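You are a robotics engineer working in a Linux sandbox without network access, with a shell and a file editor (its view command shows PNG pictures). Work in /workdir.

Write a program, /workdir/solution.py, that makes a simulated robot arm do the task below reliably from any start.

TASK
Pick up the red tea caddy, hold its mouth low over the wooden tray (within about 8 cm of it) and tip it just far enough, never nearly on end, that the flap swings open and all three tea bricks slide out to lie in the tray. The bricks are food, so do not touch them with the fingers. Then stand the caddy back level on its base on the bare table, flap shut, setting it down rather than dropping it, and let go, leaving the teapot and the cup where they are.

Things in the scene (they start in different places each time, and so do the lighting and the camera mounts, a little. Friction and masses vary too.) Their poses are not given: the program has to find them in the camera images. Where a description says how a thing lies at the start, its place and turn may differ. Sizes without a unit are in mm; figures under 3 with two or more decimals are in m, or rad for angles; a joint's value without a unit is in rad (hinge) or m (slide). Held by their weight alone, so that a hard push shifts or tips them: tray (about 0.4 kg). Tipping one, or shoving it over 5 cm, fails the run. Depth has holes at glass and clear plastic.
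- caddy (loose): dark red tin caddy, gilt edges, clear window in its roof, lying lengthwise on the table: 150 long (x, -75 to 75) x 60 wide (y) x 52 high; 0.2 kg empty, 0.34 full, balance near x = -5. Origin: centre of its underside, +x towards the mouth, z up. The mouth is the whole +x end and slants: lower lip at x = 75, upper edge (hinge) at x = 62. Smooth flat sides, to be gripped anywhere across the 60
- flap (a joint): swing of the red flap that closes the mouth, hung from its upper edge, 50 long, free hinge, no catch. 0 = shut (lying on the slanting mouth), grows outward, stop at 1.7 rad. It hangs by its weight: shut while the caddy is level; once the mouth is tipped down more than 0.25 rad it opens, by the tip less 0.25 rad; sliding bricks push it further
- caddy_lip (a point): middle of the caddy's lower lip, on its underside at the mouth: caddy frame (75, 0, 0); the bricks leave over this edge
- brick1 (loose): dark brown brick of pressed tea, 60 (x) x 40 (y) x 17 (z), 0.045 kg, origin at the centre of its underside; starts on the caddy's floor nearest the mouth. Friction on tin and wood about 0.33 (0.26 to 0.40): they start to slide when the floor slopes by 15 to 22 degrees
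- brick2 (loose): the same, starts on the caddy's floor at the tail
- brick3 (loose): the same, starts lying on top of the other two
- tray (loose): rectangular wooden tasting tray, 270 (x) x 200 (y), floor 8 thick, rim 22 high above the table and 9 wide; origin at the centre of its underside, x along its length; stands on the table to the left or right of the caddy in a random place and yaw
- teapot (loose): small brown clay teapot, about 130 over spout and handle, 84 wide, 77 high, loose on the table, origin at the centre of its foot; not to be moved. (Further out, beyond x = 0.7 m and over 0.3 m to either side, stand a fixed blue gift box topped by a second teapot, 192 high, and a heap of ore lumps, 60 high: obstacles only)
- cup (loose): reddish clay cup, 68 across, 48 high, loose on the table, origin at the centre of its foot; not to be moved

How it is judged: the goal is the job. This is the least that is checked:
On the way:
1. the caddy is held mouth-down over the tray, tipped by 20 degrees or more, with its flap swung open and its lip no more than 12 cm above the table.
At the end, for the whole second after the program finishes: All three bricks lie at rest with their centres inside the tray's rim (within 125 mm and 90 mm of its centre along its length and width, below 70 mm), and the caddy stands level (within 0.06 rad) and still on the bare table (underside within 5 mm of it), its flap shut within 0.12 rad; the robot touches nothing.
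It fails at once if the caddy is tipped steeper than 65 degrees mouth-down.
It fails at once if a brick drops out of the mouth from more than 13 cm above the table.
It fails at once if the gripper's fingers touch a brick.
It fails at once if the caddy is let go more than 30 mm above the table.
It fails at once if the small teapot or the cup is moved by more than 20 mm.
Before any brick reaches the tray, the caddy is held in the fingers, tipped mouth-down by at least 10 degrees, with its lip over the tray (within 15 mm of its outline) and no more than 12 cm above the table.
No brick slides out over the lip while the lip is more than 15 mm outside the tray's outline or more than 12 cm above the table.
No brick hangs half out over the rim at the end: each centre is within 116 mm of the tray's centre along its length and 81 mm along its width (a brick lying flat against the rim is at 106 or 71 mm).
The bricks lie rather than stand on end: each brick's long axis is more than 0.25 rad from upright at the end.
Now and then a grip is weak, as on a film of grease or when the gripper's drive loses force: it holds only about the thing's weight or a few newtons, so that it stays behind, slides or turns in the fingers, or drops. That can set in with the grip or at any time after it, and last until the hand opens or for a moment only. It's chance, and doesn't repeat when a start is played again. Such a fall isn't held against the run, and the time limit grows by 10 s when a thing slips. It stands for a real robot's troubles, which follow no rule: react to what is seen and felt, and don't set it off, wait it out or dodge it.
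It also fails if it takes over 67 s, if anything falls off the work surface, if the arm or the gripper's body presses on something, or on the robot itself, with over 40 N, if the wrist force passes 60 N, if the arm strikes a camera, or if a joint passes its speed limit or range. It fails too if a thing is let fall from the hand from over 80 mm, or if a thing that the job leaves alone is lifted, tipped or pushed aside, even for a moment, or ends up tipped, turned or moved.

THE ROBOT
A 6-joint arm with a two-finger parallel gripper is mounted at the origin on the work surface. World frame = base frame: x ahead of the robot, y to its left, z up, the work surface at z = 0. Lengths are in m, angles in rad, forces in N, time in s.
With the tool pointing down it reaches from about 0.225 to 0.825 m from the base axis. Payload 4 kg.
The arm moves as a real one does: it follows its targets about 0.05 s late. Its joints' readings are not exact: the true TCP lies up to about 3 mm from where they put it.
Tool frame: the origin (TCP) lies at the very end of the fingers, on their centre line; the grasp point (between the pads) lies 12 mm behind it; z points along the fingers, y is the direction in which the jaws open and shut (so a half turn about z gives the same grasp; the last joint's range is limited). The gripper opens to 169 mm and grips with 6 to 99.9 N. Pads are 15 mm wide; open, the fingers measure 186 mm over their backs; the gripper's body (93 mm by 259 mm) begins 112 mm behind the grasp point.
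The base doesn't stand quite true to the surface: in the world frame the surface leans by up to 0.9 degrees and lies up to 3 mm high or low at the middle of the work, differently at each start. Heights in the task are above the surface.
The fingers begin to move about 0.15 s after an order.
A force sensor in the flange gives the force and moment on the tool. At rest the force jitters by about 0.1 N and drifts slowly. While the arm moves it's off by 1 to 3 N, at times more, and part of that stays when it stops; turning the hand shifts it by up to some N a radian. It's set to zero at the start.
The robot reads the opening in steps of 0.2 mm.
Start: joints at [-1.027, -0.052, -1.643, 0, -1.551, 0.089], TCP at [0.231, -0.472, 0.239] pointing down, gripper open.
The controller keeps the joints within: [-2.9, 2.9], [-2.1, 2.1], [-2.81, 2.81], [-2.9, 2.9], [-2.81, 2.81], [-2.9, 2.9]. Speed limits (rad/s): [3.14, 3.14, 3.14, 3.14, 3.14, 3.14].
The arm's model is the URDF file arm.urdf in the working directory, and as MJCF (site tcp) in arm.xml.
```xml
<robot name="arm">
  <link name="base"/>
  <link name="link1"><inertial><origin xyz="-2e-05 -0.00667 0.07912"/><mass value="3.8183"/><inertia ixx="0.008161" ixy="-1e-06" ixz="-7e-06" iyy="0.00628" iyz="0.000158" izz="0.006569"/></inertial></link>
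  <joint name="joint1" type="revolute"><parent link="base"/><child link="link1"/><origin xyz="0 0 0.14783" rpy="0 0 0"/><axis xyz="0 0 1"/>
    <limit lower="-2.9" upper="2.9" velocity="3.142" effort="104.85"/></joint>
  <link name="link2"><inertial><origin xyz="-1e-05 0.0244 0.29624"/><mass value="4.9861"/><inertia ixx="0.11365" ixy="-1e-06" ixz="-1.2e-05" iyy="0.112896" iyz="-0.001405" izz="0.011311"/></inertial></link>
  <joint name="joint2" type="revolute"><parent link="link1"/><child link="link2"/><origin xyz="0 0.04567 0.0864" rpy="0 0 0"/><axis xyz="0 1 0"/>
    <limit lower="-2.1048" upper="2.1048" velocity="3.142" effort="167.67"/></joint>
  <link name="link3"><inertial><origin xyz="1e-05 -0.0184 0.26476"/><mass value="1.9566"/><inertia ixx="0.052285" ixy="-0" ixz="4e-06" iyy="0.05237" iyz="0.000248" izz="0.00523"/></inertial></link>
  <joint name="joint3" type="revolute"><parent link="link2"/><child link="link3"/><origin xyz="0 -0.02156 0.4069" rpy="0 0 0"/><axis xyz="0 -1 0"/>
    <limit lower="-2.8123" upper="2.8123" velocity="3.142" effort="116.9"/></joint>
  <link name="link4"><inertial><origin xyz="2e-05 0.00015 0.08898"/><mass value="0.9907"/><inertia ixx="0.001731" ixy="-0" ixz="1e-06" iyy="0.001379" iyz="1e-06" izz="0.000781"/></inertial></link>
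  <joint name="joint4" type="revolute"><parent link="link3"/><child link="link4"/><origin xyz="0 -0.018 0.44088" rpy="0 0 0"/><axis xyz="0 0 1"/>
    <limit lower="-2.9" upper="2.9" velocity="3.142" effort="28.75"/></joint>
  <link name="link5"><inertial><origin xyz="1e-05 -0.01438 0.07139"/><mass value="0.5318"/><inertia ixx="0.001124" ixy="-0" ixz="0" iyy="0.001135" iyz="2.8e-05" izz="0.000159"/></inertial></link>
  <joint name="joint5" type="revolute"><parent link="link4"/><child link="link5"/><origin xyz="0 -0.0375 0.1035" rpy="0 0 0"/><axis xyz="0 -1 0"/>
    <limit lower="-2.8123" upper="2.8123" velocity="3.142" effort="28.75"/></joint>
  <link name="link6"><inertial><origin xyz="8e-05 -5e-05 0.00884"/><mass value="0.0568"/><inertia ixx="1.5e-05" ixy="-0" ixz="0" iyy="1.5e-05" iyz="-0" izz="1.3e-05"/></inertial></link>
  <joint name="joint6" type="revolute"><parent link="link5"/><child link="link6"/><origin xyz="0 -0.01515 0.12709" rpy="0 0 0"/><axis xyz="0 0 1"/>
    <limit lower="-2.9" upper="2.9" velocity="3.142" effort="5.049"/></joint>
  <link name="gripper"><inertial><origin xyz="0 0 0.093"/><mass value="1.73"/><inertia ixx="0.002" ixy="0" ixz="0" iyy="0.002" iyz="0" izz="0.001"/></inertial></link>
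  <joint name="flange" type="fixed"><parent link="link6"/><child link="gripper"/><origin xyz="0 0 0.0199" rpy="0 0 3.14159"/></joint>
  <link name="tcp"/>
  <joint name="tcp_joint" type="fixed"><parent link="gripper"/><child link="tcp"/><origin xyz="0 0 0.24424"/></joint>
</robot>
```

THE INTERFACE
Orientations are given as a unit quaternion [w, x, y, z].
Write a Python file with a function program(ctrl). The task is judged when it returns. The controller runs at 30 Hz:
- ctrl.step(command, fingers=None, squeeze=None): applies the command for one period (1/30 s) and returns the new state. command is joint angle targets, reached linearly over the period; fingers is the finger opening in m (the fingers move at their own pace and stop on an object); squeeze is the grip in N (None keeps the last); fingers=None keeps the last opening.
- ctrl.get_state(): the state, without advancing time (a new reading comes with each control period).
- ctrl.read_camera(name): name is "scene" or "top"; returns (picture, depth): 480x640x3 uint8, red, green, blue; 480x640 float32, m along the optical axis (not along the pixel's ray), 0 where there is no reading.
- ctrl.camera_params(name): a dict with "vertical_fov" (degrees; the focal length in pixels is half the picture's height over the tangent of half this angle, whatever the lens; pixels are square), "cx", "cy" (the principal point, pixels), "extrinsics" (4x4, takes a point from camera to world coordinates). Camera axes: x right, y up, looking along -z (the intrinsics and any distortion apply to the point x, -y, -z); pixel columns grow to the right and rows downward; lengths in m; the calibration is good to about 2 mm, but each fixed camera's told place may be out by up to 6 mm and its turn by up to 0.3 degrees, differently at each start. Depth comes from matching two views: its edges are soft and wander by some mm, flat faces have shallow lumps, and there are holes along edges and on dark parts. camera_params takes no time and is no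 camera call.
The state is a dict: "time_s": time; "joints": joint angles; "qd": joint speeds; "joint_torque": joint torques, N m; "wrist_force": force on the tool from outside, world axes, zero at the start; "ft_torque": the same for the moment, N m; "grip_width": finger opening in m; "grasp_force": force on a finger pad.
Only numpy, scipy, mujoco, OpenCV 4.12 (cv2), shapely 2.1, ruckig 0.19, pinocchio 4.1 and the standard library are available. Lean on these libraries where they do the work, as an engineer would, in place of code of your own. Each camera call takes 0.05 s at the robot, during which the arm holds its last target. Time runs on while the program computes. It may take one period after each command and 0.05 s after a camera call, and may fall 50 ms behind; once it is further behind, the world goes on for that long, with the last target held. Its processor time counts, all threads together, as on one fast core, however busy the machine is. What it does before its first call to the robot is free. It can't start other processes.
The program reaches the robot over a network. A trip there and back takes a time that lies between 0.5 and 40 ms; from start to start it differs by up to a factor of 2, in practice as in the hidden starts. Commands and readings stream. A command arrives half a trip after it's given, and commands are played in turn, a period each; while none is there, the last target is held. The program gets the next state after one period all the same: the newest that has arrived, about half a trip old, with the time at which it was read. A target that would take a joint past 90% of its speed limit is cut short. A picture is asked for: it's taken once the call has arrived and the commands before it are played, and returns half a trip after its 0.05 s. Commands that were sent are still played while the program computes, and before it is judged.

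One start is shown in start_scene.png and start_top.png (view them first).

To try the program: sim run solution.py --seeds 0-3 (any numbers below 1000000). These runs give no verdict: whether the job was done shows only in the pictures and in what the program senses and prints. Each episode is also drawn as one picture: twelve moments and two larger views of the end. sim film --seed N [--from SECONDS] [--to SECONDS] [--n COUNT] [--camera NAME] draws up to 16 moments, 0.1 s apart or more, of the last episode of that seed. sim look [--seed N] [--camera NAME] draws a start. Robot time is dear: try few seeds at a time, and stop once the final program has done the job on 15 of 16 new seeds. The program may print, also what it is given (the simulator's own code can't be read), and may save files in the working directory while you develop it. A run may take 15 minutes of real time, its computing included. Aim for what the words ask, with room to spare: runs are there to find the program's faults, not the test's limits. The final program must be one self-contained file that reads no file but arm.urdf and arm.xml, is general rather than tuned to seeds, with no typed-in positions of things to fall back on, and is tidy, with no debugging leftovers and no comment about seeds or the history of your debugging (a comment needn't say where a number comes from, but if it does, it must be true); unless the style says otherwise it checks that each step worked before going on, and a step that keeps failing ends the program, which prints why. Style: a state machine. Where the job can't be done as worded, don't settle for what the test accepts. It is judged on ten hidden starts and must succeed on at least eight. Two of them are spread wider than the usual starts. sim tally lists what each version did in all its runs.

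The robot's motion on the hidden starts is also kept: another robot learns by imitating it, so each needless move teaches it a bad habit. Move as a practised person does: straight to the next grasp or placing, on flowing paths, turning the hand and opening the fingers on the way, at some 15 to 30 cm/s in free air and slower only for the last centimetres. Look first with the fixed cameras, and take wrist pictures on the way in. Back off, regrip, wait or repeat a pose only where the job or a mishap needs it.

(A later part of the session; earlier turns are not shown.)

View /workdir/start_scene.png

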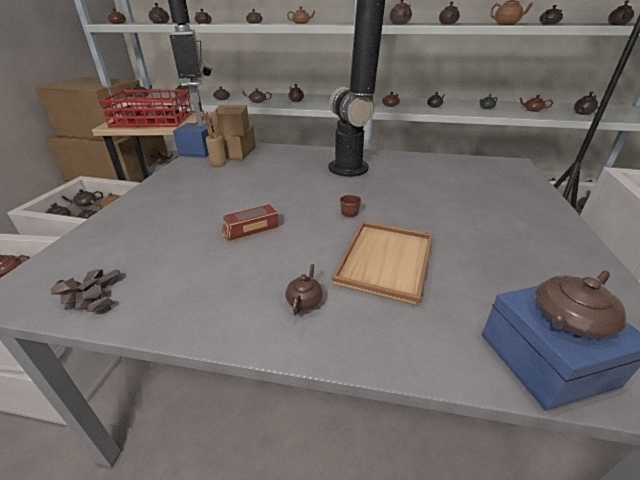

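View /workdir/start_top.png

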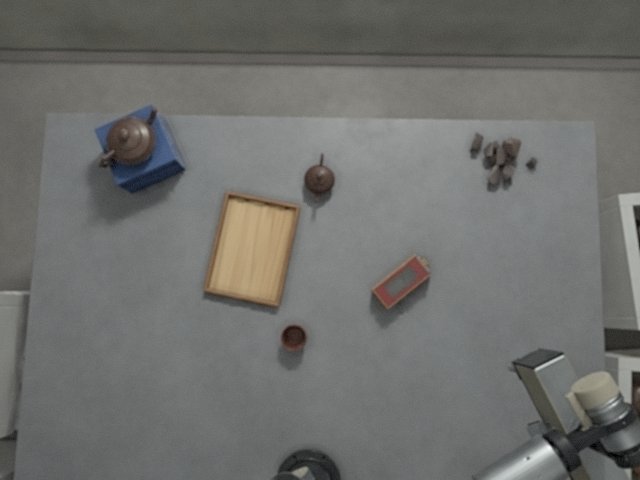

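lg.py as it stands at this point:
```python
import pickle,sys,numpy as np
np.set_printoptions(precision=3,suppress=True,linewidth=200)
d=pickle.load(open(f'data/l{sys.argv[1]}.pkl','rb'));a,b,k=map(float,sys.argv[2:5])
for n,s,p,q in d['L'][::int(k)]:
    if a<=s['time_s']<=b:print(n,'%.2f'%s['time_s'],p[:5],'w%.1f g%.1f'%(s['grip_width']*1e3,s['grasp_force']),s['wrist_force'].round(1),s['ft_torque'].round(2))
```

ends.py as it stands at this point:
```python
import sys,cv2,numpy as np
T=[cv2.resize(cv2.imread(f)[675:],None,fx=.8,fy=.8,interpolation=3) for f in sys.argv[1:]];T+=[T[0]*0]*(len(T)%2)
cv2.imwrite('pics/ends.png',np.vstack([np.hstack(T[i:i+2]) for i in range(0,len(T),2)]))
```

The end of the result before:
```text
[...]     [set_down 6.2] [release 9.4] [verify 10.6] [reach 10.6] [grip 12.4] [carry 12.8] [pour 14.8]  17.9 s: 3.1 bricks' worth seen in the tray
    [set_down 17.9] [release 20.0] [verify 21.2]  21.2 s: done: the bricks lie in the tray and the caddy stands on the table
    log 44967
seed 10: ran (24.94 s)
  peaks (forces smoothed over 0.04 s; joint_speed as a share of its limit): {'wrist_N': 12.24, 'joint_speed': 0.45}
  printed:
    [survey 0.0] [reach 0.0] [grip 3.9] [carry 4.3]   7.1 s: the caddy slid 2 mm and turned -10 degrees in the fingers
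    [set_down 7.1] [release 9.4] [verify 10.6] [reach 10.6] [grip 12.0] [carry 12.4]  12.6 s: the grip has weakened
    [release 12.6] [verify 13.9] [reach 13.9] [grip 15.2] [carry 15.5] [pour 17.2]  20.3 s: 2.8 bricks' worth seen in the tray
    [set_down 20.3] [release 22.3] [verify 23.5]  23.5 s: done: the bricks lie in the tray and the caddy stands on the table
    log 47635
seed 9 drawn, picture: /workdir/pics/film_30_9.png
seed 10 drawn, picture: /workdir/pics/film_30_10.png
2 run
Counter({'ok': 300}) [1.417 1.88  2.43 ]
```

```bash
cd /workdir; python lg.py 47635f 12.3 12.9 1; python ends.py pics/film_30_*; cat solution.py | sed -n '1,75p;/^class Job/,$p'
```

View /workdir/pics/ends.png

```text
grip 12.31 [ 0.526 -0.127  0.032  0.271 -0.262] w69.6 g0.0 [ 1.5 -2.4 -0.2] [-0.09  0.42  0.1 ]
grip 12.34 [ 0.526 -0.127  0.032  0.271 -0.262] w61.4 g0.2 [ 3.3 -2.3 -0.1] [-0.11  0.24  0.07]
grip 12.38 [ 0.526 -0.127  0.032  0.271 -0.262] w59.8 g29.9 [ 0.9 -2.1  1.7] [-0.07  0.58  0.13]
carry 12.41 [ 0.526 -0.127  0.032  0.271 -0.262] w59.8 g29.9 [ 0.9 -2.5  1.9] [-0.11  0.55  0.11]
carry 12.44 [ 0.526 -0.127  0.032  0.271 -0.262] w59.8 g29.9 [ 0.9 -2.5  1.7] [-0.1   0.54  0.13]
carry 12.47 [ 0.526 -0.127  0.033  0.271 -0.262] w59.8 g29.9 [ 0.9 -2.3  1.7] [-0.1   0.53  0.12]
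carry 12.51 [ 0.526 -0.127  0.033  0.271 -0.262] w59.8 g29.9 [ 0.8 -2.6  1.8] [-0.11  0.54  0.12]
carry 12.54 [ 0.526 -0.127  0.034  0.271 -0.262] w59.8 g22.5 [ 2.1 -2.9 -0.1] [-0.2   0.35  0.06]
carry 12.57 [ 0.526 -0.127  0.036  0.271 -0.262] w60.0 g8.5 [ 2.  -2.6 -1.5] [-0.22  0.3   0.06]
release 12.73 [ 0.526 -0.127  0.036  0.271 -0.262] w60.0 g5.8 [ 1.9 -2.6 -0.8] [-0.23  0.4   0.1 ]
release 12.77 [ 0.526 -0.127  0.036  0.271 -0.262] w60.0 g5.8 [ 1.8 -2.6 -0.8] [-0.21  0.43  0.11]
release 12.80 [ 0.526 -0.127  0.036  0.271 -0.262] w60.0 g5.8 [ 1.7 -2.2 -0.8] [-0.14  0.46  0.13]
release 12.83 [ 0.526 -0.127  0.036  0.271 -0.262] w60.0 g5.8 [ 1.2 -2.3 -0.8] [-0.12  0.49  0.13]
release 12.87 [ 0.526 -0.127  0.036  0.271 -0.262] w60.3 g0.0 [ 1.5 -2.6 -0.7] [-0.09  0.48  0.1 ]
release 12.90 [ 0.526 -0.127  0.036  0.271 -0.262] w64.1 g0.0 [ 1.7 -2.1 -0.2] [-0.11  0.41  0.09]
"""Pour three tea bricks from the caddy into the tray and stand the caddy back on the table.

A state machine: survey -> reach -> grip -> carry -> pour -> set_down -> release -> verify.
A caddy that shifts in the fingers is set down and gripped afresh; one that is lost is
looked for and picked up again, after being rolled back if it has fallen on its side.

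Everything is planned in the table frame: the world frame, tilted and raised so that the
measured surface is z = 0. A pose is [x, y, z, yaw, pitch, roll], with positive pitch
mouth-down. The hand frame sits at the grasp point, with z pointing back up the fingers.
"""
import os
from collections import Counter, deque, namedtuple

import cv2
import numpy as np
import pinocchio as pin
import ruckig
from scipy.ndimage import distance_transform_edt
from scipy.optimize import least_squares
from scipy.spatial import cKDTree
from scipy.spatial.transform import Rotation

cv2.setNumThreads(1)
DT = 1 / 30
CORNERS = np.mgrid[-1:2:2, -1:2:2, -1:2:2].reshape(3, -1).T
PIXELS = np.dstack([*np.meshgrid(range(640), range(480)), np.ones((480, 640))]).astype(np.float32)

# The caddy, as half-spaces n.p <= d in its own frame, and its roof window.
CADDY_N = np.array([[-1, 0, 0], [0, 1, 0], [0, -1, 0], [0, 0, -1], [0, 0, 1], [0.970, 0, 0.243]])
CADDY_D = np.array([0.075, 0.030, 0.030, 0.0, 0.052, 0.075])
LIP = np.array([0.075, 0.0, 0.0])
WINDOW = np.array([-0.007, 0.0, 0.052])
WINDOW_SIZE = np.array([0.086, 0.038])
TRAY_SIZE = np.array([0.270, 0.200])
TRAY_FLOOR, TRAY_RIM, RIM_WIDTH = 0.008, 0.022, 0.009
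CUP_HEIGHT = 0.048
BRICK_SIZE = np.array([0.060, 0.040, 0.017])

# Boxes (centre, half size) for clearance checks.
CADDY_BOX = ((0, 0, 0.026), (0.080, 0.030, 0.026))
FLAP_BOX = ((0.085, 0, 0.026), (0.025, 0.040, 0.040))
FINGERS_BOX = ((0, 0, 0.050), (0.015, 0.060, 0.062))
BODY_BOX = ((0, 0, 0.212), (0.085, 0.130, 0.100))
MARGIN = 0.035

GRASP_X, GRASP_Z = -0.002, 0.032    # just above the balance point
LEAN = np.radians(15)               # the hand leans tailward, so it is near upright while pouring
OPENING, SQUEEZE = 0.095, 30.0
HOVER = 0.090                       # of the hand above the grasp
VIEW_HEIGHT = 0.30                  # of the hand when it makes way for the cameras
CARRY_HEIGHT = 0.066                # of the caddy's underside
RIGHTING_ROLL = np.radians(40)      # let go on its edge at this roll, it settles onto its base
SPEED, TURN_RATE = 0.28, 1.3

# Stations of the pour: the lip's place along the tray, its height, and the tip.
POUR_READY = (0.005, 0.055, np.radians(7))
POUR_LOW = (0.005, 0.025, np.radians(14))
POUR_TIPPED = (0.000, 0.025, np.radians(30))
POUR_DRAWN = (-0.090, 0.052, np.radians(35))
POUR_STEEP = (-0.090, 0.070, np.radians(45))


class Abort(Exception):
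    """The job cannot go on; the message says why."""


# ---------------------------------------------------------------- geometry

def wrap(angle):
    return (angle + np.pi) % (2 * np.pi) - np.pi


def matrix(pose):
    T = np.eye(4)
    T[:3, :3] = pin.rpy.rpyToMatrix(float(pose[5]), float(pose[4]), float(pose[3]))
class Job:
    """The state machine. Each state is a method that returns the next one, or None at the end."""

    MAX_VISITS = 6

    def __init__(self, ctrl):
        self.arm = Arm(ctrl)
        self.cameras = self.scene = self.caddy = self.tray = self.obstacles = None
        self.in_hand = None             # the caddy's frame in the hand frame
        self.side = 0                   # +1 or -1 if it is gripped lying with that y side up
        self.line = None                # the frame in the tray along which to pour
        self.bricks = 0.0               # how many are seen in the tray
        self.pile = np.empty((0, 3))    # points on them
        self.emptied = self.tray_brushed = False

    def run(self):
        visits, state = Counter(), self.survey
        while state:
            visits[state] += 1
            if visits[state] > self.MAX_VISITS:
                raise Abort(f"no success after {self.MAX_VISITS} tries at '{state.__name__}'")
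            state = state()

    def report(self, message):
        print(f"{self.arm.state['time_s']:5.1f} s: {message}")

    # ---- sensing

    def between_fingers(self):
        return abs(self.arm.state["grip_width"] - (0.052 if self.side else 0.060)) < 0.006

    def held_firmly(self):
        return self.between_fingers() and self.arm.state["grasp_force"] > 0.5 * SQUEEZE

    def let_go(self):
        return self.arm.state["grip_width"] > 0.067

    def bumped(self):
        return np.linalg.norm(self.arm.push()) > 14

    def mishap(self):
        return self.bumped() or not self.between_fingers()

    def held_caddy(self):
        return matrix(self.arm.pose) @ self.in_hand

    def underside(self):
        """The height of the held caddy's lowest corner."""
        return to_parent(self.held_caddy(), CADDY_BOX[0] + CORNERS * CADDY_BOX[1])[:, 2].min()

    def look(self):
        for camera in self.cameras:
            camera.snap()

    def refind_tray(self):
        """Follow the tray if it has been nudged. False if it is not in full view."""
        tray = find_tray(self.cameras[0])
        if tray is None:
            return False
        x, y, _, yaw, _, _ = pose_of(np.linalg.inv(self.tray) @ tray)
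        if np.hypot(x, y) > 0.010 or abs(np.sin(yaw)) > 0.05:
            self.tray = tray
        return True

    def all_in_tray(self, cameras, caddy):
        self.bricks, self.pile = tray_contents(cameras, self.tray, caddy)
        return self.bricks > 2.4

    def has_shifted(self, cameras):
        """Whether the pictures show that the caddy has moved in the fingers; notes how it sits."""
        hand = matrix(self.arm.pose)
        seen = track_caddy(cameras, self.held_caddy(), 0.08)
        if seen is None:    # the window is hidden: go by the outline, swung about the pads
            turns = np.radians([0, *range(-80, -15, 10), *range(20, 55, 10)])
            seen = likeliest(cameras, [hand @ matrix([0, 0, 0, 0, turn, 0]) @ self.in_hand
                                       for turn in turns], cap=0.04)
        x, _, z, _, pitch, _ = pose_of(np.linalg.inv(hand) @ seen @ np.linalg.inv(self.in_hand))
        if abs(x) < 0.018 and abs(z) < 0.009 and abs(pitch) < np.radians(6):
            return False
        self.in_hand = matrix([x, 0, z, 0, pitch, 0]) @ self.in_hand
        self.report(f"the caddy slid {1000 * np.hypot(x, z):.0f} mm and turned "
                    f"{np.degrees(pitch):.0f} degrees in the fingers")
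        self.tray_brushed |= box_distance(self.held_caddy(), CADDY_BOX, self.tray_points()) < 0.008
        return True

    # ---- planning

    def hand_for(self, caddy):
        """The hand pose that puts the caddy in a frame, short of leaning onto the table."""
        pose = self.arm.unwound(caddy @ np.linalg.inv(self.in_hand))
        pose[4] = np.clip(pose[4], -0.85, 0.85)
        return pose

    def crowding(self, poses, holding=True):
        """By how much the hand and its load come nearer to an obstacle than MARGIN."""
        points, gaps = self.obstacles.data, [MARGIN]
        for pose in poses:
            hand = matrix(pose)
            near = points[np.abs(points[:, :2] - pose[:2]).max(1) < 0.24]
            gaps += [box_distance(hand, box, near) for box in (FINGERS_BOX, BODY_BOX)]
            if holding:
                gaps.append(box_distance(hand @ self.in_hand, CADDY_BOX, near))
        return MARGIN - min(gaps)

    def feasible(self, pose):
        """Whether the arm reaches a hand pose with the gripper's body clear of table and tray."""
        hand = matrix(pose)
        return (to_parent(hand, BODY_BOX[0] + CORNERS * BODY_BOX[1])[:, 2].min() > 0.012
                and box_distance(hand, BODY_BOX, self.tray_points()) > 0.012
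                and self.arm.solve(pose) is not None)

    def choose(self, options, what, holding=True):
        """Of (choice, hand poses) in order of preference, the first clear one or the clearest."""
        best, least = None, MARGIN - 0.008
        for choice, poses in options:
            crowding = self.crowding(poses, holding)
            if crowding < least and all(map(self.feasible, poses)):
                best, least = choice, crowding - 0.003
                if least <= 0:
                    break
        if best is None:
            raise Abort(f"there is no clear and reachable {what}")
        return best

    def travel(self, start, goal, overlap, holding=True):
        """A leg through free air, bowed round or over whatever is in the way."""
        heading = np.arctan2(goal[1] - start[1], goal[0] - start[0])
        bows = [(-side * np.sin(heading), side * np.cos(heading), up)
                for up in (0, 0.07, 0.14) for side in (0, 0.03, -0.03, 0.06, -0.06, 0.1, -0.1)]
        shares = np.linspace(0.1, 0.9, 9)
        bow = self.choose(((bow, start + stroke(goal - start, bow, shares)) for bow in bows),
                          "path", holding)
        return Leg(goal, overlap=overlap, bow=bow)

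    def plan_grasp(self):
        """The hand pose across the caddy, at its balance point unless something is in the way."""
        pitch, roll = pose_of(self.caddy)[4:]
        self.side = np.sign(roll) if abs(roll) > 0.8 else 0
        if self.side:
            self.report("the caddy lies on its side and has to be rolled back")
            holds = [[GRASP_X + dx, 0.016 * self.side, 0.026, 0, 0, -self.side * np.pi / 2]
                     for dx in (0, -0.02, 0.02)]
        else:
            holds = [[GRASP_X + dx, 0, GRASP_Z + dz, 0, -lean, 0]
                     for dx in (0, -0.015, 0.015, -0.035) for dz in (0, 0.012)
                     for lean in (LEAN, 0, 2 * LEAN, -LEAN) if abs(pitch - lean) < 0.6]
        grasps = [self.caddy @ matrix(hold) for hold in holds]
        grasps.sort(key=lambda grasp: box_distance(grasp, FINGERS_BOX, self.pile) < 0.008)
        poses = map(self.arm.unwound, grasps)
        return self.choose(((p, [p, raised(p, HOVER)]) for p in poses), "grasp", holding=False)

    def lift(self):
        """Legs that raise the caddy to carrying height and, once it is free, level its length."""
        x, y, _, yaw, _, _ = pose_of(self.held_caddy())
        level = self.hand_for(matrix([x, y, CARRY_HEIGHT + 0.03 * abs(self.side),
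                                      yaw, 0, self.side * np.pi / 2]))
        up = raised(self.arm.pose, max(level[2] - self.arm.pose[2], 0.045 - self.underside(), 0))
        level[:3] = up[:3]
        return [Leg(up, speed=0.18), Leg(level, overlap=0.35)]

    def pour_pose(self, line, station):
        along, height, tip = station
        if self.bricks > 0.5:   # keep behind and above the bricks of an interrupted pour
            along, height = min(along, -0.06), max(height, min(self.pile[:, 2].max() + 0.012, 0.07))
        return self.hand_for(line @ matrix([along, 0, height, 0, tip, 0]) @ matrix([*-LIP, 0, 0, 0]))

    def plan_pour(self):
        """A frame in the tray along whose x to pour: lengthwise, by choice facing the camera."""
        ends = (0, np.pi) if to_local(self.tray, self.scene.eye)[0] > 0 else (np.pi, 0)
        lines = (self.tray @ matrix([0, side, 0, end + skew, 0, 0])
                 for end in ends for side in (0, 0.02, -0.02) for skew in (0, 0.3, -0.3))
        stations = POUR_READY, POUR_TIPPED, POUR_DRAWN, POUR_STEEP
        return self.choose(((line, [self.pour_pose(line, s) for s in stations]) for line in lines),
                           "way to pour")

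    def tray_points(self):
        grid = np.mgrid[-1:1:15j, -1:1:11j, 1:2].reshape(3, -1).T
        return to_parent(self.tray, grid * [*TRAY_SIZE / 2, TRAY_RIM])

    def plan_stand(self):
        """The hand pose that stands the caddy on the nearest roomy patch of bare table."""
        x, y, _, yaw, _, _ = pose_of(self.held_caddy())
        tray, roll = self.tray_points(), self.side * RIGHTING_ROLL

        def stands():
            for distance in np.arange(0, 0.5, 0.03):
                for bearing in np.linspace(0, 2 * np.pi, 1 + int(distance / 0.008), endpoint=False):
                    spot = np.array([x + distance * np.cos(bearing), y + distance * np.sin(bearing)])
                    caddy = matrix([*spot, 0.03 * np.sin(abs(roll)), yaw, 0, roll])
                    if (0.33 < spot[0] < 0.72 and abs(spot[1]) < 0.42
                            and box_distance(caddy, CADDY_BOX, tray) > 0.045
                            and box_distance(caddy, CADDY_BOX, self.obstacles.data) > 0.055):
                        hand = self.hand_for(caddy)
                        yield hand, [hand, raised(hand, HOVER)]
        return self.choose(stands(), "place for the caddy")

    # ---- states

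    def survey(self):
        self.cameras = top, self.scene = [Camera(self.arm.ctrl, n) for n in ("top", "scene")]
        planes = []
        for camera in self.cameras:
            camera.snap()
            planes.append(camera.calibrate())
        # The cameras' heights are less certain than the table's, so theirs counts only in part.
        self.arm.table = table_frame(np.mean(planes, axis=0) * [1, 1, 0.35])
        self.caddy, self.tray = find_standing_caddy(self.cameras), find_tray(top)
        if self.caddy is None or self.tray is None:
            self.report(f"cannot see the {'caddy' if self.caddy is None else 'tray'}")
            return self.survey
        self.obstacles = cKDTree(find_obstacles(top, self.caddy, self.tray))
        x, y, _, yaw, _, _ = pose_of(self.caddy)
        self.arm.face(np.pi if abs(wrap(yaw - np.arctan2(y, x))) > 2.5 else 0.0)
        return self.reach

    def reach(self):
        grasp = self.plan_grasp()
        self.in_hand = np.linalg.inv(matrix(grasp)) @ self.caddy
        legs = [self.travel(self.arm.pose, raised(grasp, HOVER), 0, holding=False),
                Leg(grasp, speed=0.15, overlap=0.5)]
        if self.arm.move(legs, OPENING, stop=self.bumped):
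            return self.grip
        self.report("the hand met something on its way to the caddy")
        return self.release

    def grip(self):
        arm = self.arm
        if arm.work_fingers(0.0, self.held_firmly):
            return self.set_down if self.emptied or self.side else self.carry
        self.report("no firm grip on the caddy")
        if self.between_fingers() and arm.work_fingers(OPENING, self.let_go):
            return self.grip
        return self.release

    def carry(self):
        self.line = self.plan_pour()
        legs = self.lift()
        legs.append(self.travel(legs[-1].pose, self.pour_pose(self.line, POUR_READY), 0.4))
        if not self.arm.move(legs, stop=lambda: self.mishap() or not self.held_firmly()):
            return self.check_hold
        self.scene.snap()
        return self.set_down if self.has_shifted([self.scene]) else self.pour

    def pour(self):
        """Tip with the lip just over the tray's floor and draw back, laying the bricks out."""
        low, tipped, drawn, steep = (self.pour_pose(self.line, station) for station in
                                     (POUR_LOW, POUR_TIPPED, POUR_DRAWN, POUR_STEEP))
        lay_out = [Leg(low, 0.07, 0.3), Leg(tipped, 0.06, 0.3, 0.45), Leg(drawn, 0.08, 0.3, 0.5)]
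        for legs in (lay_out, [Leg(steep, 0.06, 0.3)]):
            if not self.arm.move(legs, stop=self.mishap):
                return self.check_hold
            self.scene.snap()
            shifted = self.has_shifted([self.scene])
            self.emptied = self.all_in_tray([self.scene], self.held_caddy())
            self.report(f"{self.bricks:.1f} bricks' worth seen in the tray")
            if self.emptied or shifted:
                return self.set_down
        self.emptied = True     # no brick stays in a caddy tipped this far
        return self.set_down

    def check_hold(self):
        """After a knock or a failing grip: go on, put the caddy down, or look for it."""
        if not self.between_fingers():
            self.report("the caddy has slipped from the fingers")
            return self.release
        self.report("the caddy met something" if self.held_firmly() else "the grip has weakened")
        self.look()
        shifted = self.has_shifted(self.cameras)
        self.emptied |= self.all_in_tray([self.scene], self.held_caddy())
        if self.underside() < 0.005:
            return self.release
        fit_to_pour = self.held_firmly() and not (shifted or self.emptied or self.side)
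        return self.carry if fit_to_pour else self.set_down

    def set_down(self):
        arm, stand = self.arm, self.plan_stand()
        above = raised(stand, CARRY_HEIGHT)
        if np.linalg.norm(stand[:2] - arm.pose[:2]) < 0.025 and not self.side:
            legs = [Leg(raised(stand, max(arm.pose[2] - stand[2], 0.008)))]
        elif self.emptied and self.underside() > 0.042:
            legs = [self.travel(arm.pose, above, 0)]
        else:
            legs = self.lift()
            above[2] = legs[-1].pose[2]
            legs.append(self.travel(legs[-1].pose, above, 0.25))
        legs += [Leg(raised(stand, 0.008), speed=0.12, overlap=0.4),
                 Leg(raised(stand, -0.010), speed=0.02, overlap=0.4)]

        def landed():
            return np.linalg.norm((arm.pose - stand)[:3]) < 0.025 and arm.push()[2] > 4

        arm.move(legs, stop=lambda: landed() or self.mishap())
        down = self.between_fingers() and arm.pose[2] < stand[2] + 0.008
        return self.release if down else self.check_hold

    def release(self):
        arm, self.caddy = self.arm, self.held_caddy()
        if not arm.work_fingers(0.070 if self.side else OPENING, self.let_go):
            raise Abort("the fingers do not open")
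        clear, legs = arm.pose.copy(), []
        if self.side:   # one finger is under the caddy: draw it out lengthwise first
            clear[:3] += 0.05 * matrix(clear)[:3, 2]
            legs.append(Leg(clear, speed=0.06))
        arm.move(legs + [Leg(raised(clear, HOVER), speed=0.2, overlap=0.25)])
        return self.verify

    def verify(self):
        """With the hand empty, see how things lie and what is left to do."""
        self.look()
        caddy = track_caddy(self.cameras, self.caddy, 0.3)
        if caddy is None:
            caddy = find_toppled_caddy(self.cameras, self.caddy, self.obstacles)
        if caddy is None:
            if self.arm.pose[2] > VIEW_HEIGHT - 0.01:
                raise Abort("the caddy is not to be found on its base or its side")
            self.report("cannot see the caddy")
            return self.clear_view
        self.caddy = caddy
        brushed, self.tray_brushed = self.tray_brushed, False
        if not self.refind_tray() and brushed and not self.emptied:
            return self.clear_view
        delivered = self.all_in_tray(self.cameras, caddy)
        self.emptied = delivered or (self.emptied and self.bricks > 0.5)
        # The tilt is seen only roughly, but with nothing near to lean on the caddy lies flat.
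        flat = matrix(pose_of(caddy) * [1, 1, 0, 1, 0, 0])
        props = np.vstack([self.tray_points(), self.obstacles.data])
        standing = (caddy[2, 2] > np.cos(0.25) and caddy[2, 3] < 0.010
                    and box_distance(flat, CADDY_BOX, props) > 0.005)
        if standing:
            self.caddy = flat
        else:
            self.report("the caddy does not stand free on the table")
        if not (standing and self.emptied):
            return self.reach
        if not delivered:
            raise Abort("the caddy is emptied and standing, but not all bricks are seen in the tray")
        self.report("done: the bricks lie in the tray and the caddy stands on the table")
        return None

    def clear_view(self):
        """Draw the hand up and towards the base, out of the cameras' way."""
        x, y, _, yaw, _, _ = self.arm.pose
        inward = 0.3 / np.hypot(x, y)
        self.arm.move([Leg(np.array([x * inward, y * inward, VIEW_HEIGHT, yaw, 0, 0]))])
        return self.verify


def program(ctrl):
    try:
        Job(ctrl).run()
    except Abort as reason:
        print(f"Stopped: {reason}")
```

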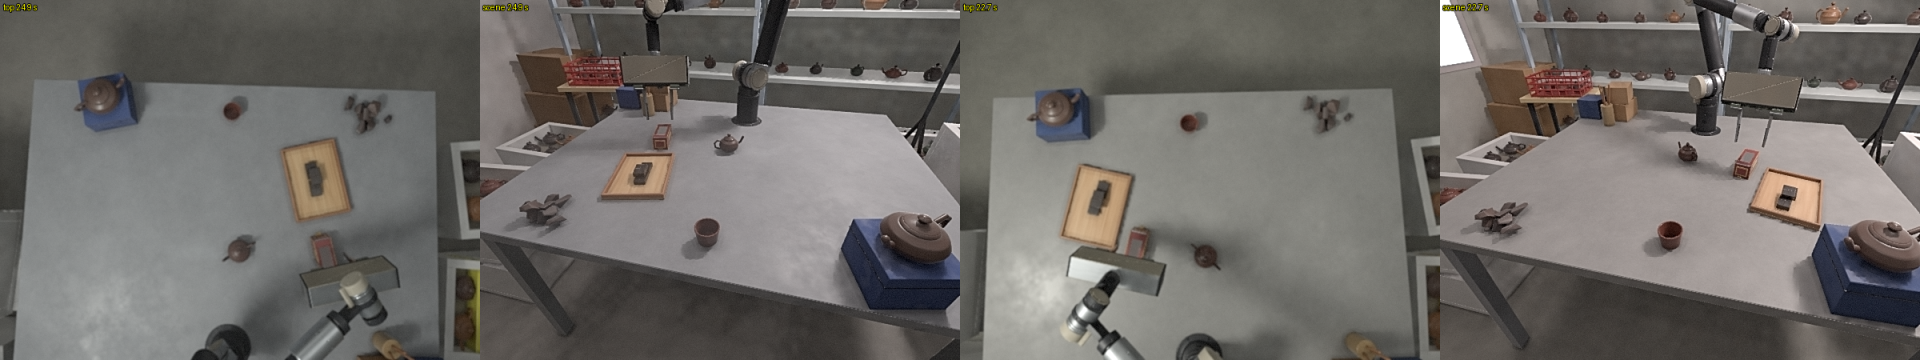

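```bash
cd /workdir; cat ed.py - > e10.py <<'E'
rep("        arm, self.caddy = self.arm, self.held_caddy()\n","        arm = self.arm\n        if not self.let_go():\n            self.caddy = self.held_caddy()\n")
rep('''draw back, laying the bricks out."""''','''draw back, laying the bricks out.

        A weakening grip does not end the stroke, which would leave bricks hanging in the mouth.
        """''')
open('solution.py','w').write(s)
E
python e10.py; sim run solution.py --seeds 200-207 | tee r1.txt; python ends.py $(grep -o '/workdir/pics/film.*png' r1.txt)
```

View /workdir/pics/ends.png

```text
seed 200: ran (19.73 s)
  peaks (forces smoothed over 0.04 s; joint_speed as a share of its limit): {'wrist_N': 9.22, 'joint_speed': 0.34}
  printed:
      5.1 s: the grip has weakened
     14.8 s: 2.9 bricks' worth seen in the tray
     18.3 s: done: the bricks lie in the tray and the caddy stands on the table
seed 201: ran (15.74 s)
  peaks (forces smoothed over 0.04 s; joint_speed as a share of its limit): {'wrist_N': 8.61, 'joint_speed': 0.33}
  printed:
     10.9 s: 3.1 bricks' worth seen in the tray
     14.3 s: done: the bricks lie in the tray and the caddy stands on the table
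seed 202: ran (16.08 s)
  peaks (forces smoothed over 0.04 s; joint_speed as a share of its limit): {'wrist_N': 7.55, 'joint_speed': 0.27}
  printed:
     10.6 s: 2.5 bricks' worth seen in the tray
     14.7 s: done: the bricks lie in the tray and the caddy stands on the table
seed 203: ran (14.45 s)
  peaks (forces smoothed over 0.04 s; joint_speed as a share of its limit): {'wrist_N': 9.42, 'joint_speed': 0.55}
  printed:
      9.8 s: 3.1 bricks' worth seen in the tray
     13.0 s: done: the bricks lie in the tray and the caddy stands on the table
seed 204: ran (15.42 s)
  peaks (forces smoothed over 0.04 s; joint_speed as a share of its limit): {'wrist_N': 8.65, 'joint_speed': 0.52}
  printed:
     10.9 s: 2.8 bricks' worth seen in the tray
     14.0 s: done: the bricks lie in the tray and the caddy stands on the table
seed 205: ran (15.65 s)
  peaks (forces smoothed over 0.04 s; joint_speed as a share of its limit): {'wrist_N': 9.52, 'joint_speed': 0.3}
  printed:
     10.8 s: 3.2 bricks' worth seen in the tray
     14.2 s: done: the bricks lie in the tray and the caddy stands on the table
seed 206: ran (14.62 s)
  peaks (forces smoothed over 0.04 s; joint_speed as a share of its limit): {'wrist_N': 10.63, 'joint_speed': 0.44}
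  printed:
      9.9 s: 3.0 bricks' worth seen in the tray
     13.2 s: done: the bricks lie in the tray and the caddy stands on the table
seed 207: ran (15.47 s)
  peaks (forces smoothed over 0.04 s; joint_speed as a share of its limit): {'wrist_N': 7.99, 'joint_speed': 0.34}
  printed:
     10.6 s: 2.8 bricks' worth seen in the tray
     14.0 s: done: the bricks lie in the tray and the caddy stands on the table
seed 200 drawn, picture: /workdir/pics/film_38_200.png
seed 201 drawn, picture: /workdir/pics/film_38_201.png
seed 202 drawn, picture: /workdir/pics/film_38_202.png
seed 203 drawn, picture: /workdir/pics/film_38_203.png
seed 204 drawn, picture: /workdir/pics/film_38_204.png
seed 205 drawn, picture: /workdir/pics/film_38_205.png
seed 206 drawn, picture: /workdir/pics/film_38_206.png
seed 207 drawn, picture: /workdir/pics/film_38_207.png
8 run
```

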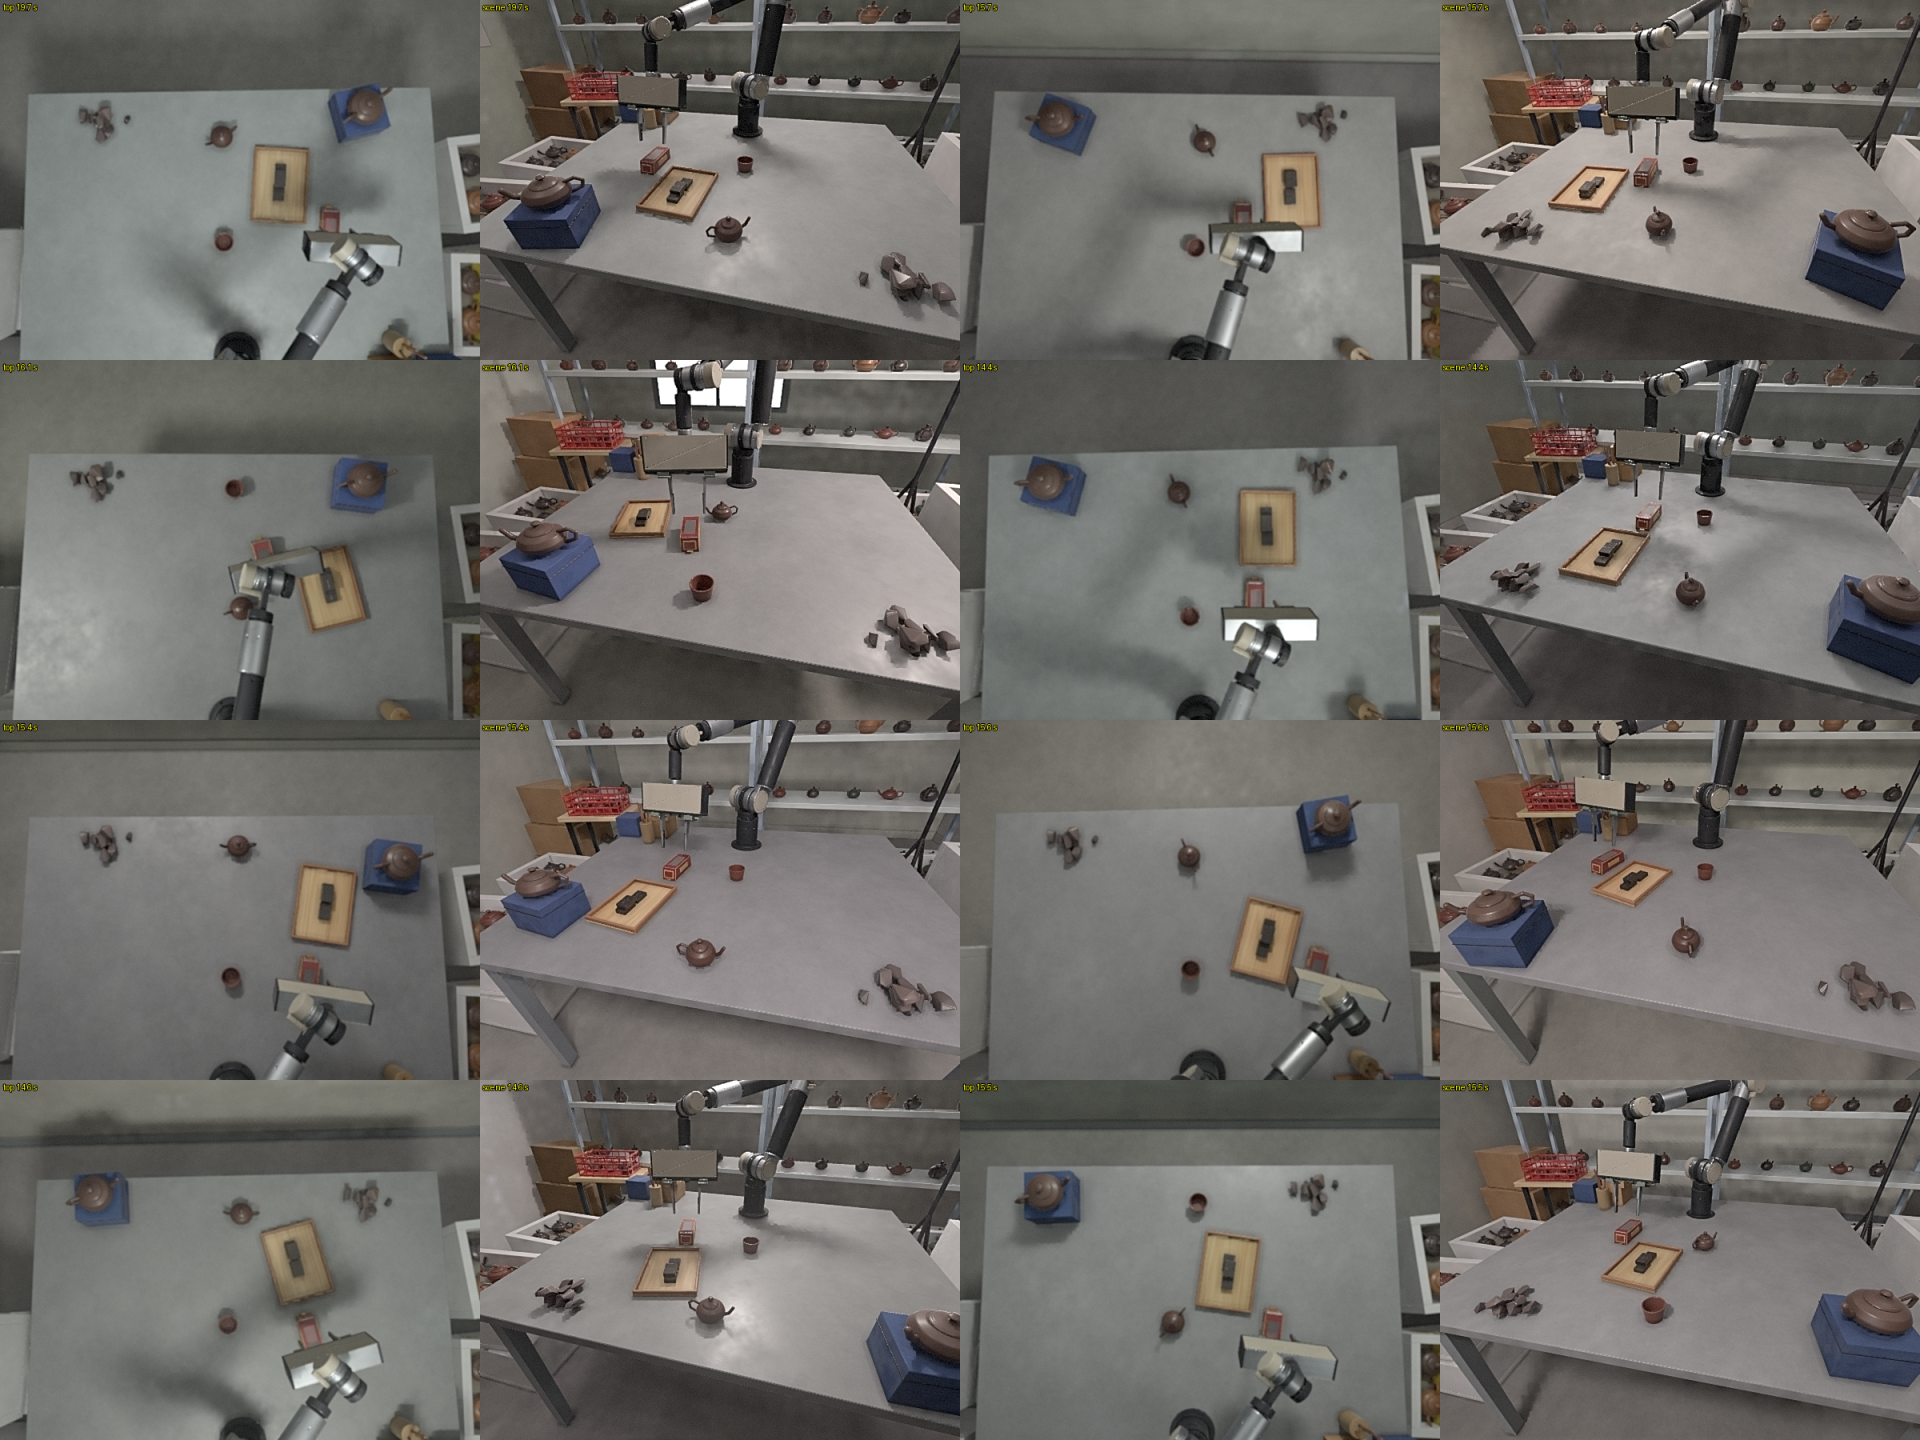

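```bash
cd /workdir; sim run solution.py --seeds 208-215 | tee r2.txt; python ends.py $(grep -o '/workdir/pics/film.*png' r2.txt); sim tally
```

View /workdir/pics/ends.png

```text
seed 208: ran (15.42 s)
  peaks (forces smoothed over 0.04 s; joint_speed as a share of its limit): {'wrist_N': 8.7, 'joint_speed': 0.48}
  printed:
     10.7 s: 3.2 bricks' worth seen in the tray
     14.0 s: done: the bricks lie in the tray and the caddy stands on the table
seed 209: ran (13.97 s)
  peaks (forces smoothed over 0.04 s; joint_speed as a share of its limit): {'wrist_N': 5.95, 'joint_speed': 0.54}
  printed:
      9.3 s: 3.0 bricks' worth seen in the tray
     12.6 s: done: the bricks lie in the tray and the caddy stands on the table
seed 210: ran (13.77 s)
  peaks (forces smoothed over 0.04 s; joint_speed as a share of its limit): {'wrist_N': 6.01, 'joint_speed': 0.36}
  printed:
      9.0 s: 3.1 bricks' worth seen in the tray
     12.3 s: done: the bricks lie in the tray and the caddy stands on the table
seed 211: ran (14.65 s)
  peaks (forces smoothed over 0.04 s; joint_speed as a share of its limit): {'wrist_N': 8.58, 'joint_speed': 0.37}
  printed:
      9.8 s: 2.8 bricks' worth seen in the tray
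     13.2 s: done: the bricks lie in the tray and the caddy stands on the table
seed 212: ran (13.91 s)
  peaks (forces smoothed over 0.04 s; joint_speed as a share of its limit): {'wrist_N': 6.4, 'joint_speed': 0.42}
  printed:
      9.2 s: 2.8 bricks' worth seen in the tray
     12.5 s: done: the bricks lie in the tray and the caddy stands on the table
seed 213: ran (13.65 s)
  peaks (forces smoothed over 0.04 s; joint_speed as a share of its limit): {'wrist_N': 6.01, 'joint_speed': 0.47}
  printed:
      9.0 s: 3.0 bricks' worth seen in the tray
     12.2 s: done: the bricks lie in the tray and the caddy stands on the table
seed 214: ran (14.99 s, 0.05 s of it while the program computed)
  peaks (forces smoothed over 0.04 s; joint_speed as a share of its limit): {'wrist_N': 9.36, 'joint_speed': 0.3}
  printed:
     10.1 s: 3.4 bricks' worth seen in the tray
     13.5 s: done: the bricks lie in the tray and the caddy stands on the table
seed 215: ran (14.08 s)
  peaks (forces smoothed over 0.04 s; joint_speed as a share of its limit): {'wrist_N': 7.52, 'joint_speed': 0.55}
  printed:
      9.4 s: 3.0 bricks' worth seen in the tray
     12.7 s: done: the bricks lie in the tray and the caddy stands on the table
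seed 208 drawn, picture: /workdir/pics/film_46_208.png
seed 209 drawn, picture: /workdir/pics/film_46_209.png
seed 210 drawn, picture: /workdir/pics/film_46_210.png
seed 211 drawn, picture: /workdir/pics/film_46_211.png
seed 212 drawn, picture: /workdir/pics/film_46_212.png
seed 213 drawn, picture: /workdir/pics/film_46_213.png
seed 214 drawn, picture: /workdir/pics/film_46_214.png
seed 215 drawn, picture: /workdir/pics/film_46_215.png
8 run
version 1, cap.py: 8 runs, on seeds 0-7; peak wrist force 0 N, highest fall 0 mm, largest shift of a thing to be left alone 0 mm
version 2, dev.py: 2 runs, on seeds 0-1; peak wrist force 8 N, highest fall 3 mm, largest shift of a thing to be left alone 0 mm
version 3, dev.py: 4 runs, on seeds 1-4; peak wrist force 9 N, highest fall 7 mm, largest shift of a thing to be left alone 0 mm
version 4, dev_fault.py: 1 runs, on seeds 5; peak wrist force 8 N, highest fall 6 mm, largest shift of a thing to be left alone 0 mm
version 5, dev_fault.py: 1 runs, on seeds 6; peak wrist force 47 N, highest fall 21 mm, largest shift of a thing to be left alone 0 mm
version 6, dev_fault.py: 1 runs, on seeds 7; peak wrist force 6 N, highest fall 16 mm, largest shift of a thing to be left alone 0 mm
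version 7, dev_fault.py: 1 runs, on seeds 8; peak wrist force 6 N, highest fall 30 mm, largest shift of a thing to be left alone 0 mm
version 8, dev_fault.py: 1 runs, on seeds 6; peak wrist force 7 N, highest fall 21 mm, largest shift of a thing to be left alone 0 mm
version 9, solution.py: 8 runs, on seeds 100-107; peak wrist force 13 N, highest fall 8 mm, largest shift of a thing to be left alone 0 mm
version 10, dev_turn.py: 1 runs, on seeds 9; peak wrist force 12 N, highest fall 1 mm, largest shift of a thing to be left alone 0 mm
version 11, dev_turn.py: 2 runs, on seeds 9-10; peak wrist force 12 N, highest fall 7 mm, largest shift of a thing to be left alone 0 mm
version 12, solution.py as it stands: 16 runs, on seeds 200-215; peak wrist force 11 N, highest fall 6 mm, largest shift of a thing to be left alone 0 mm
```

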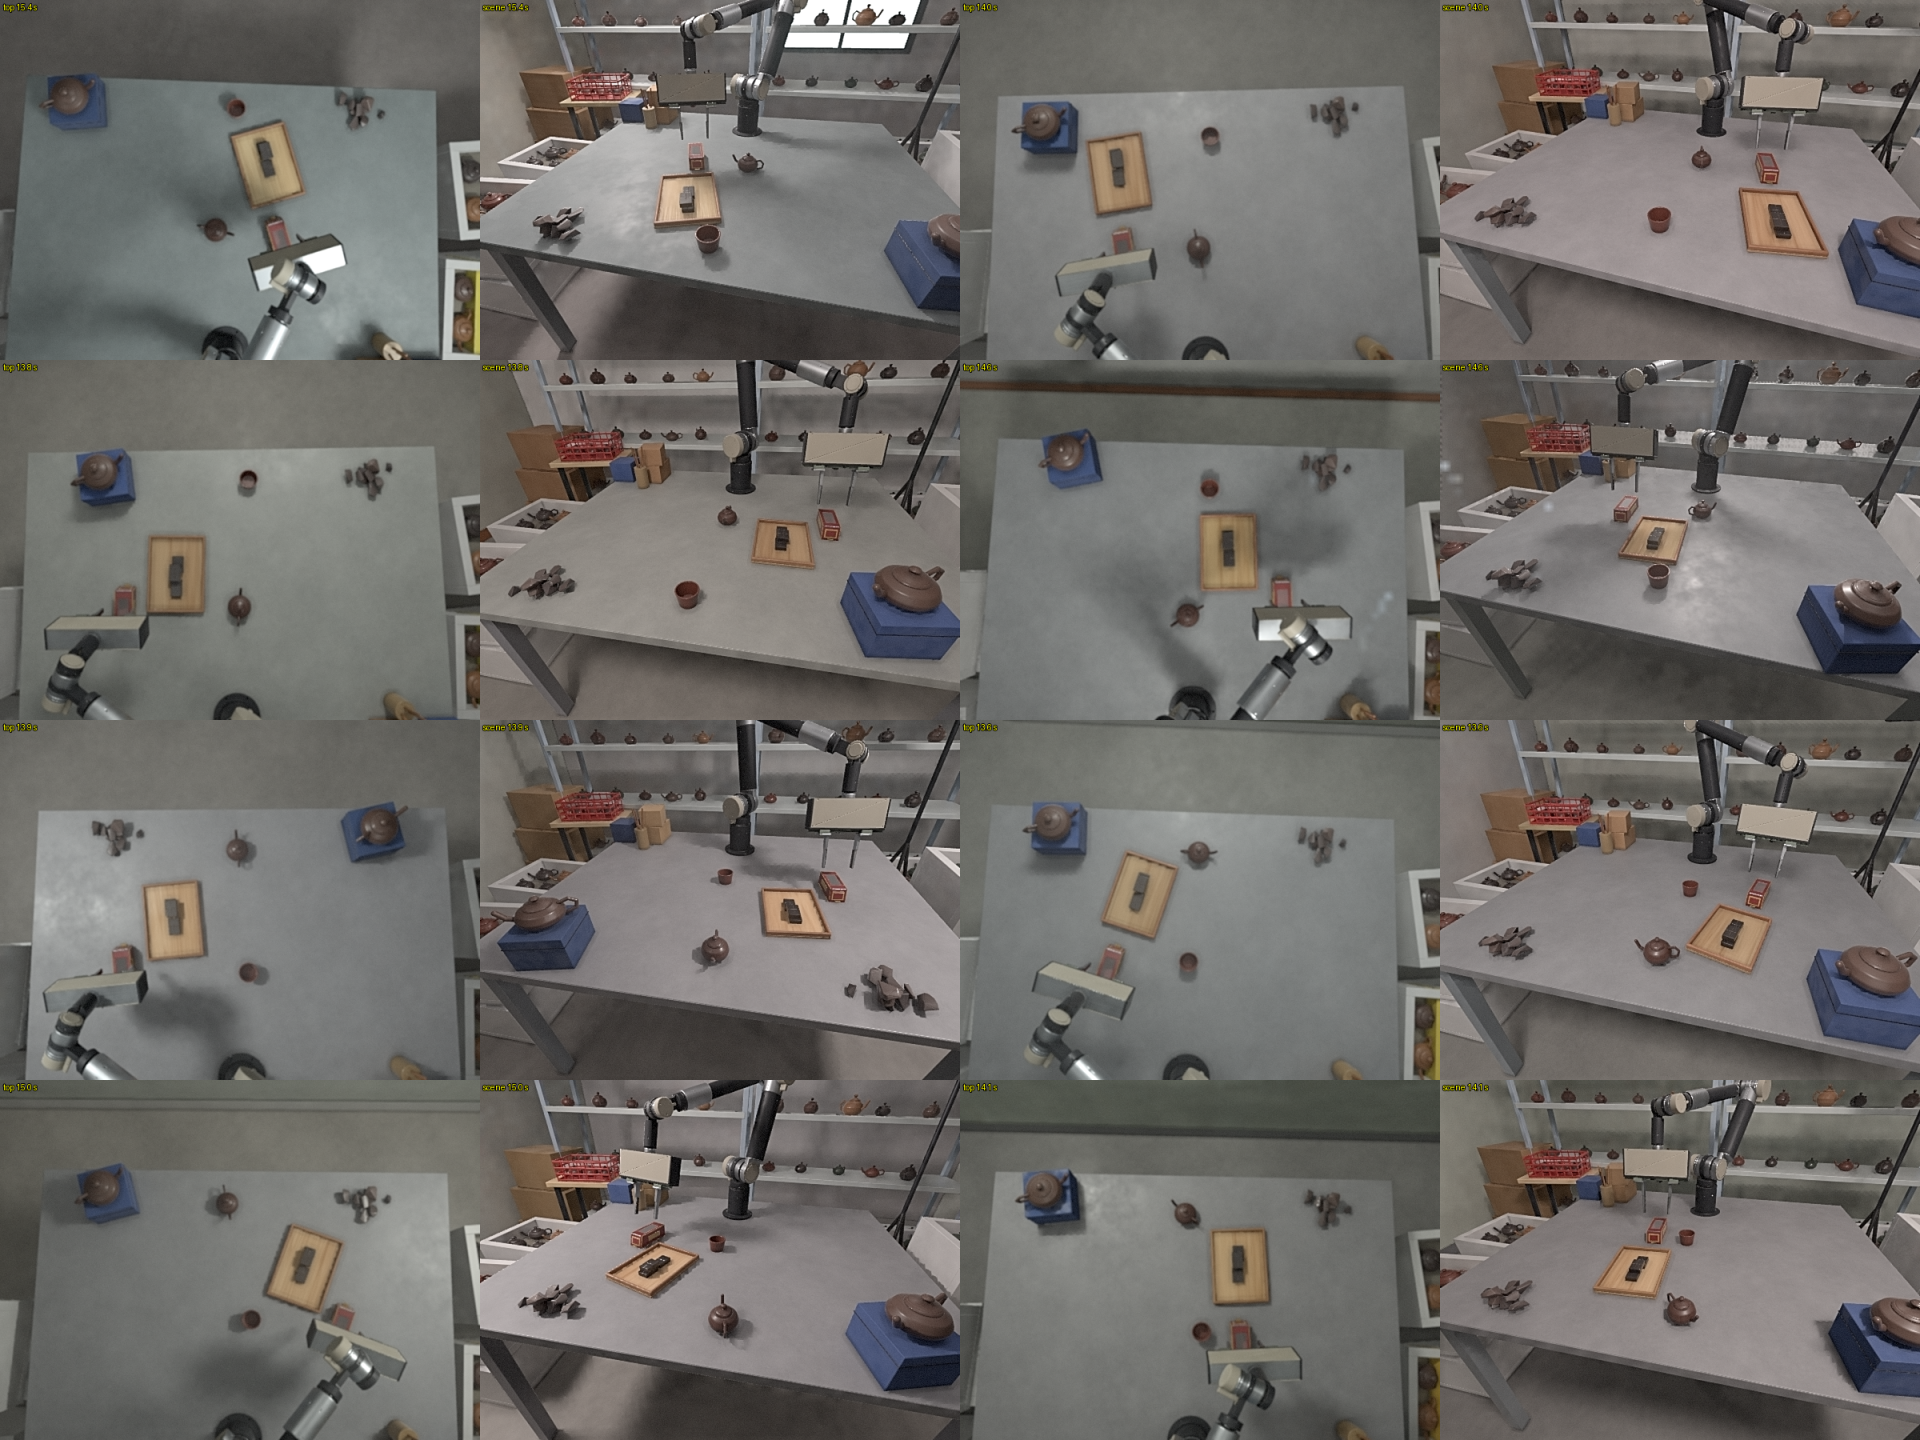

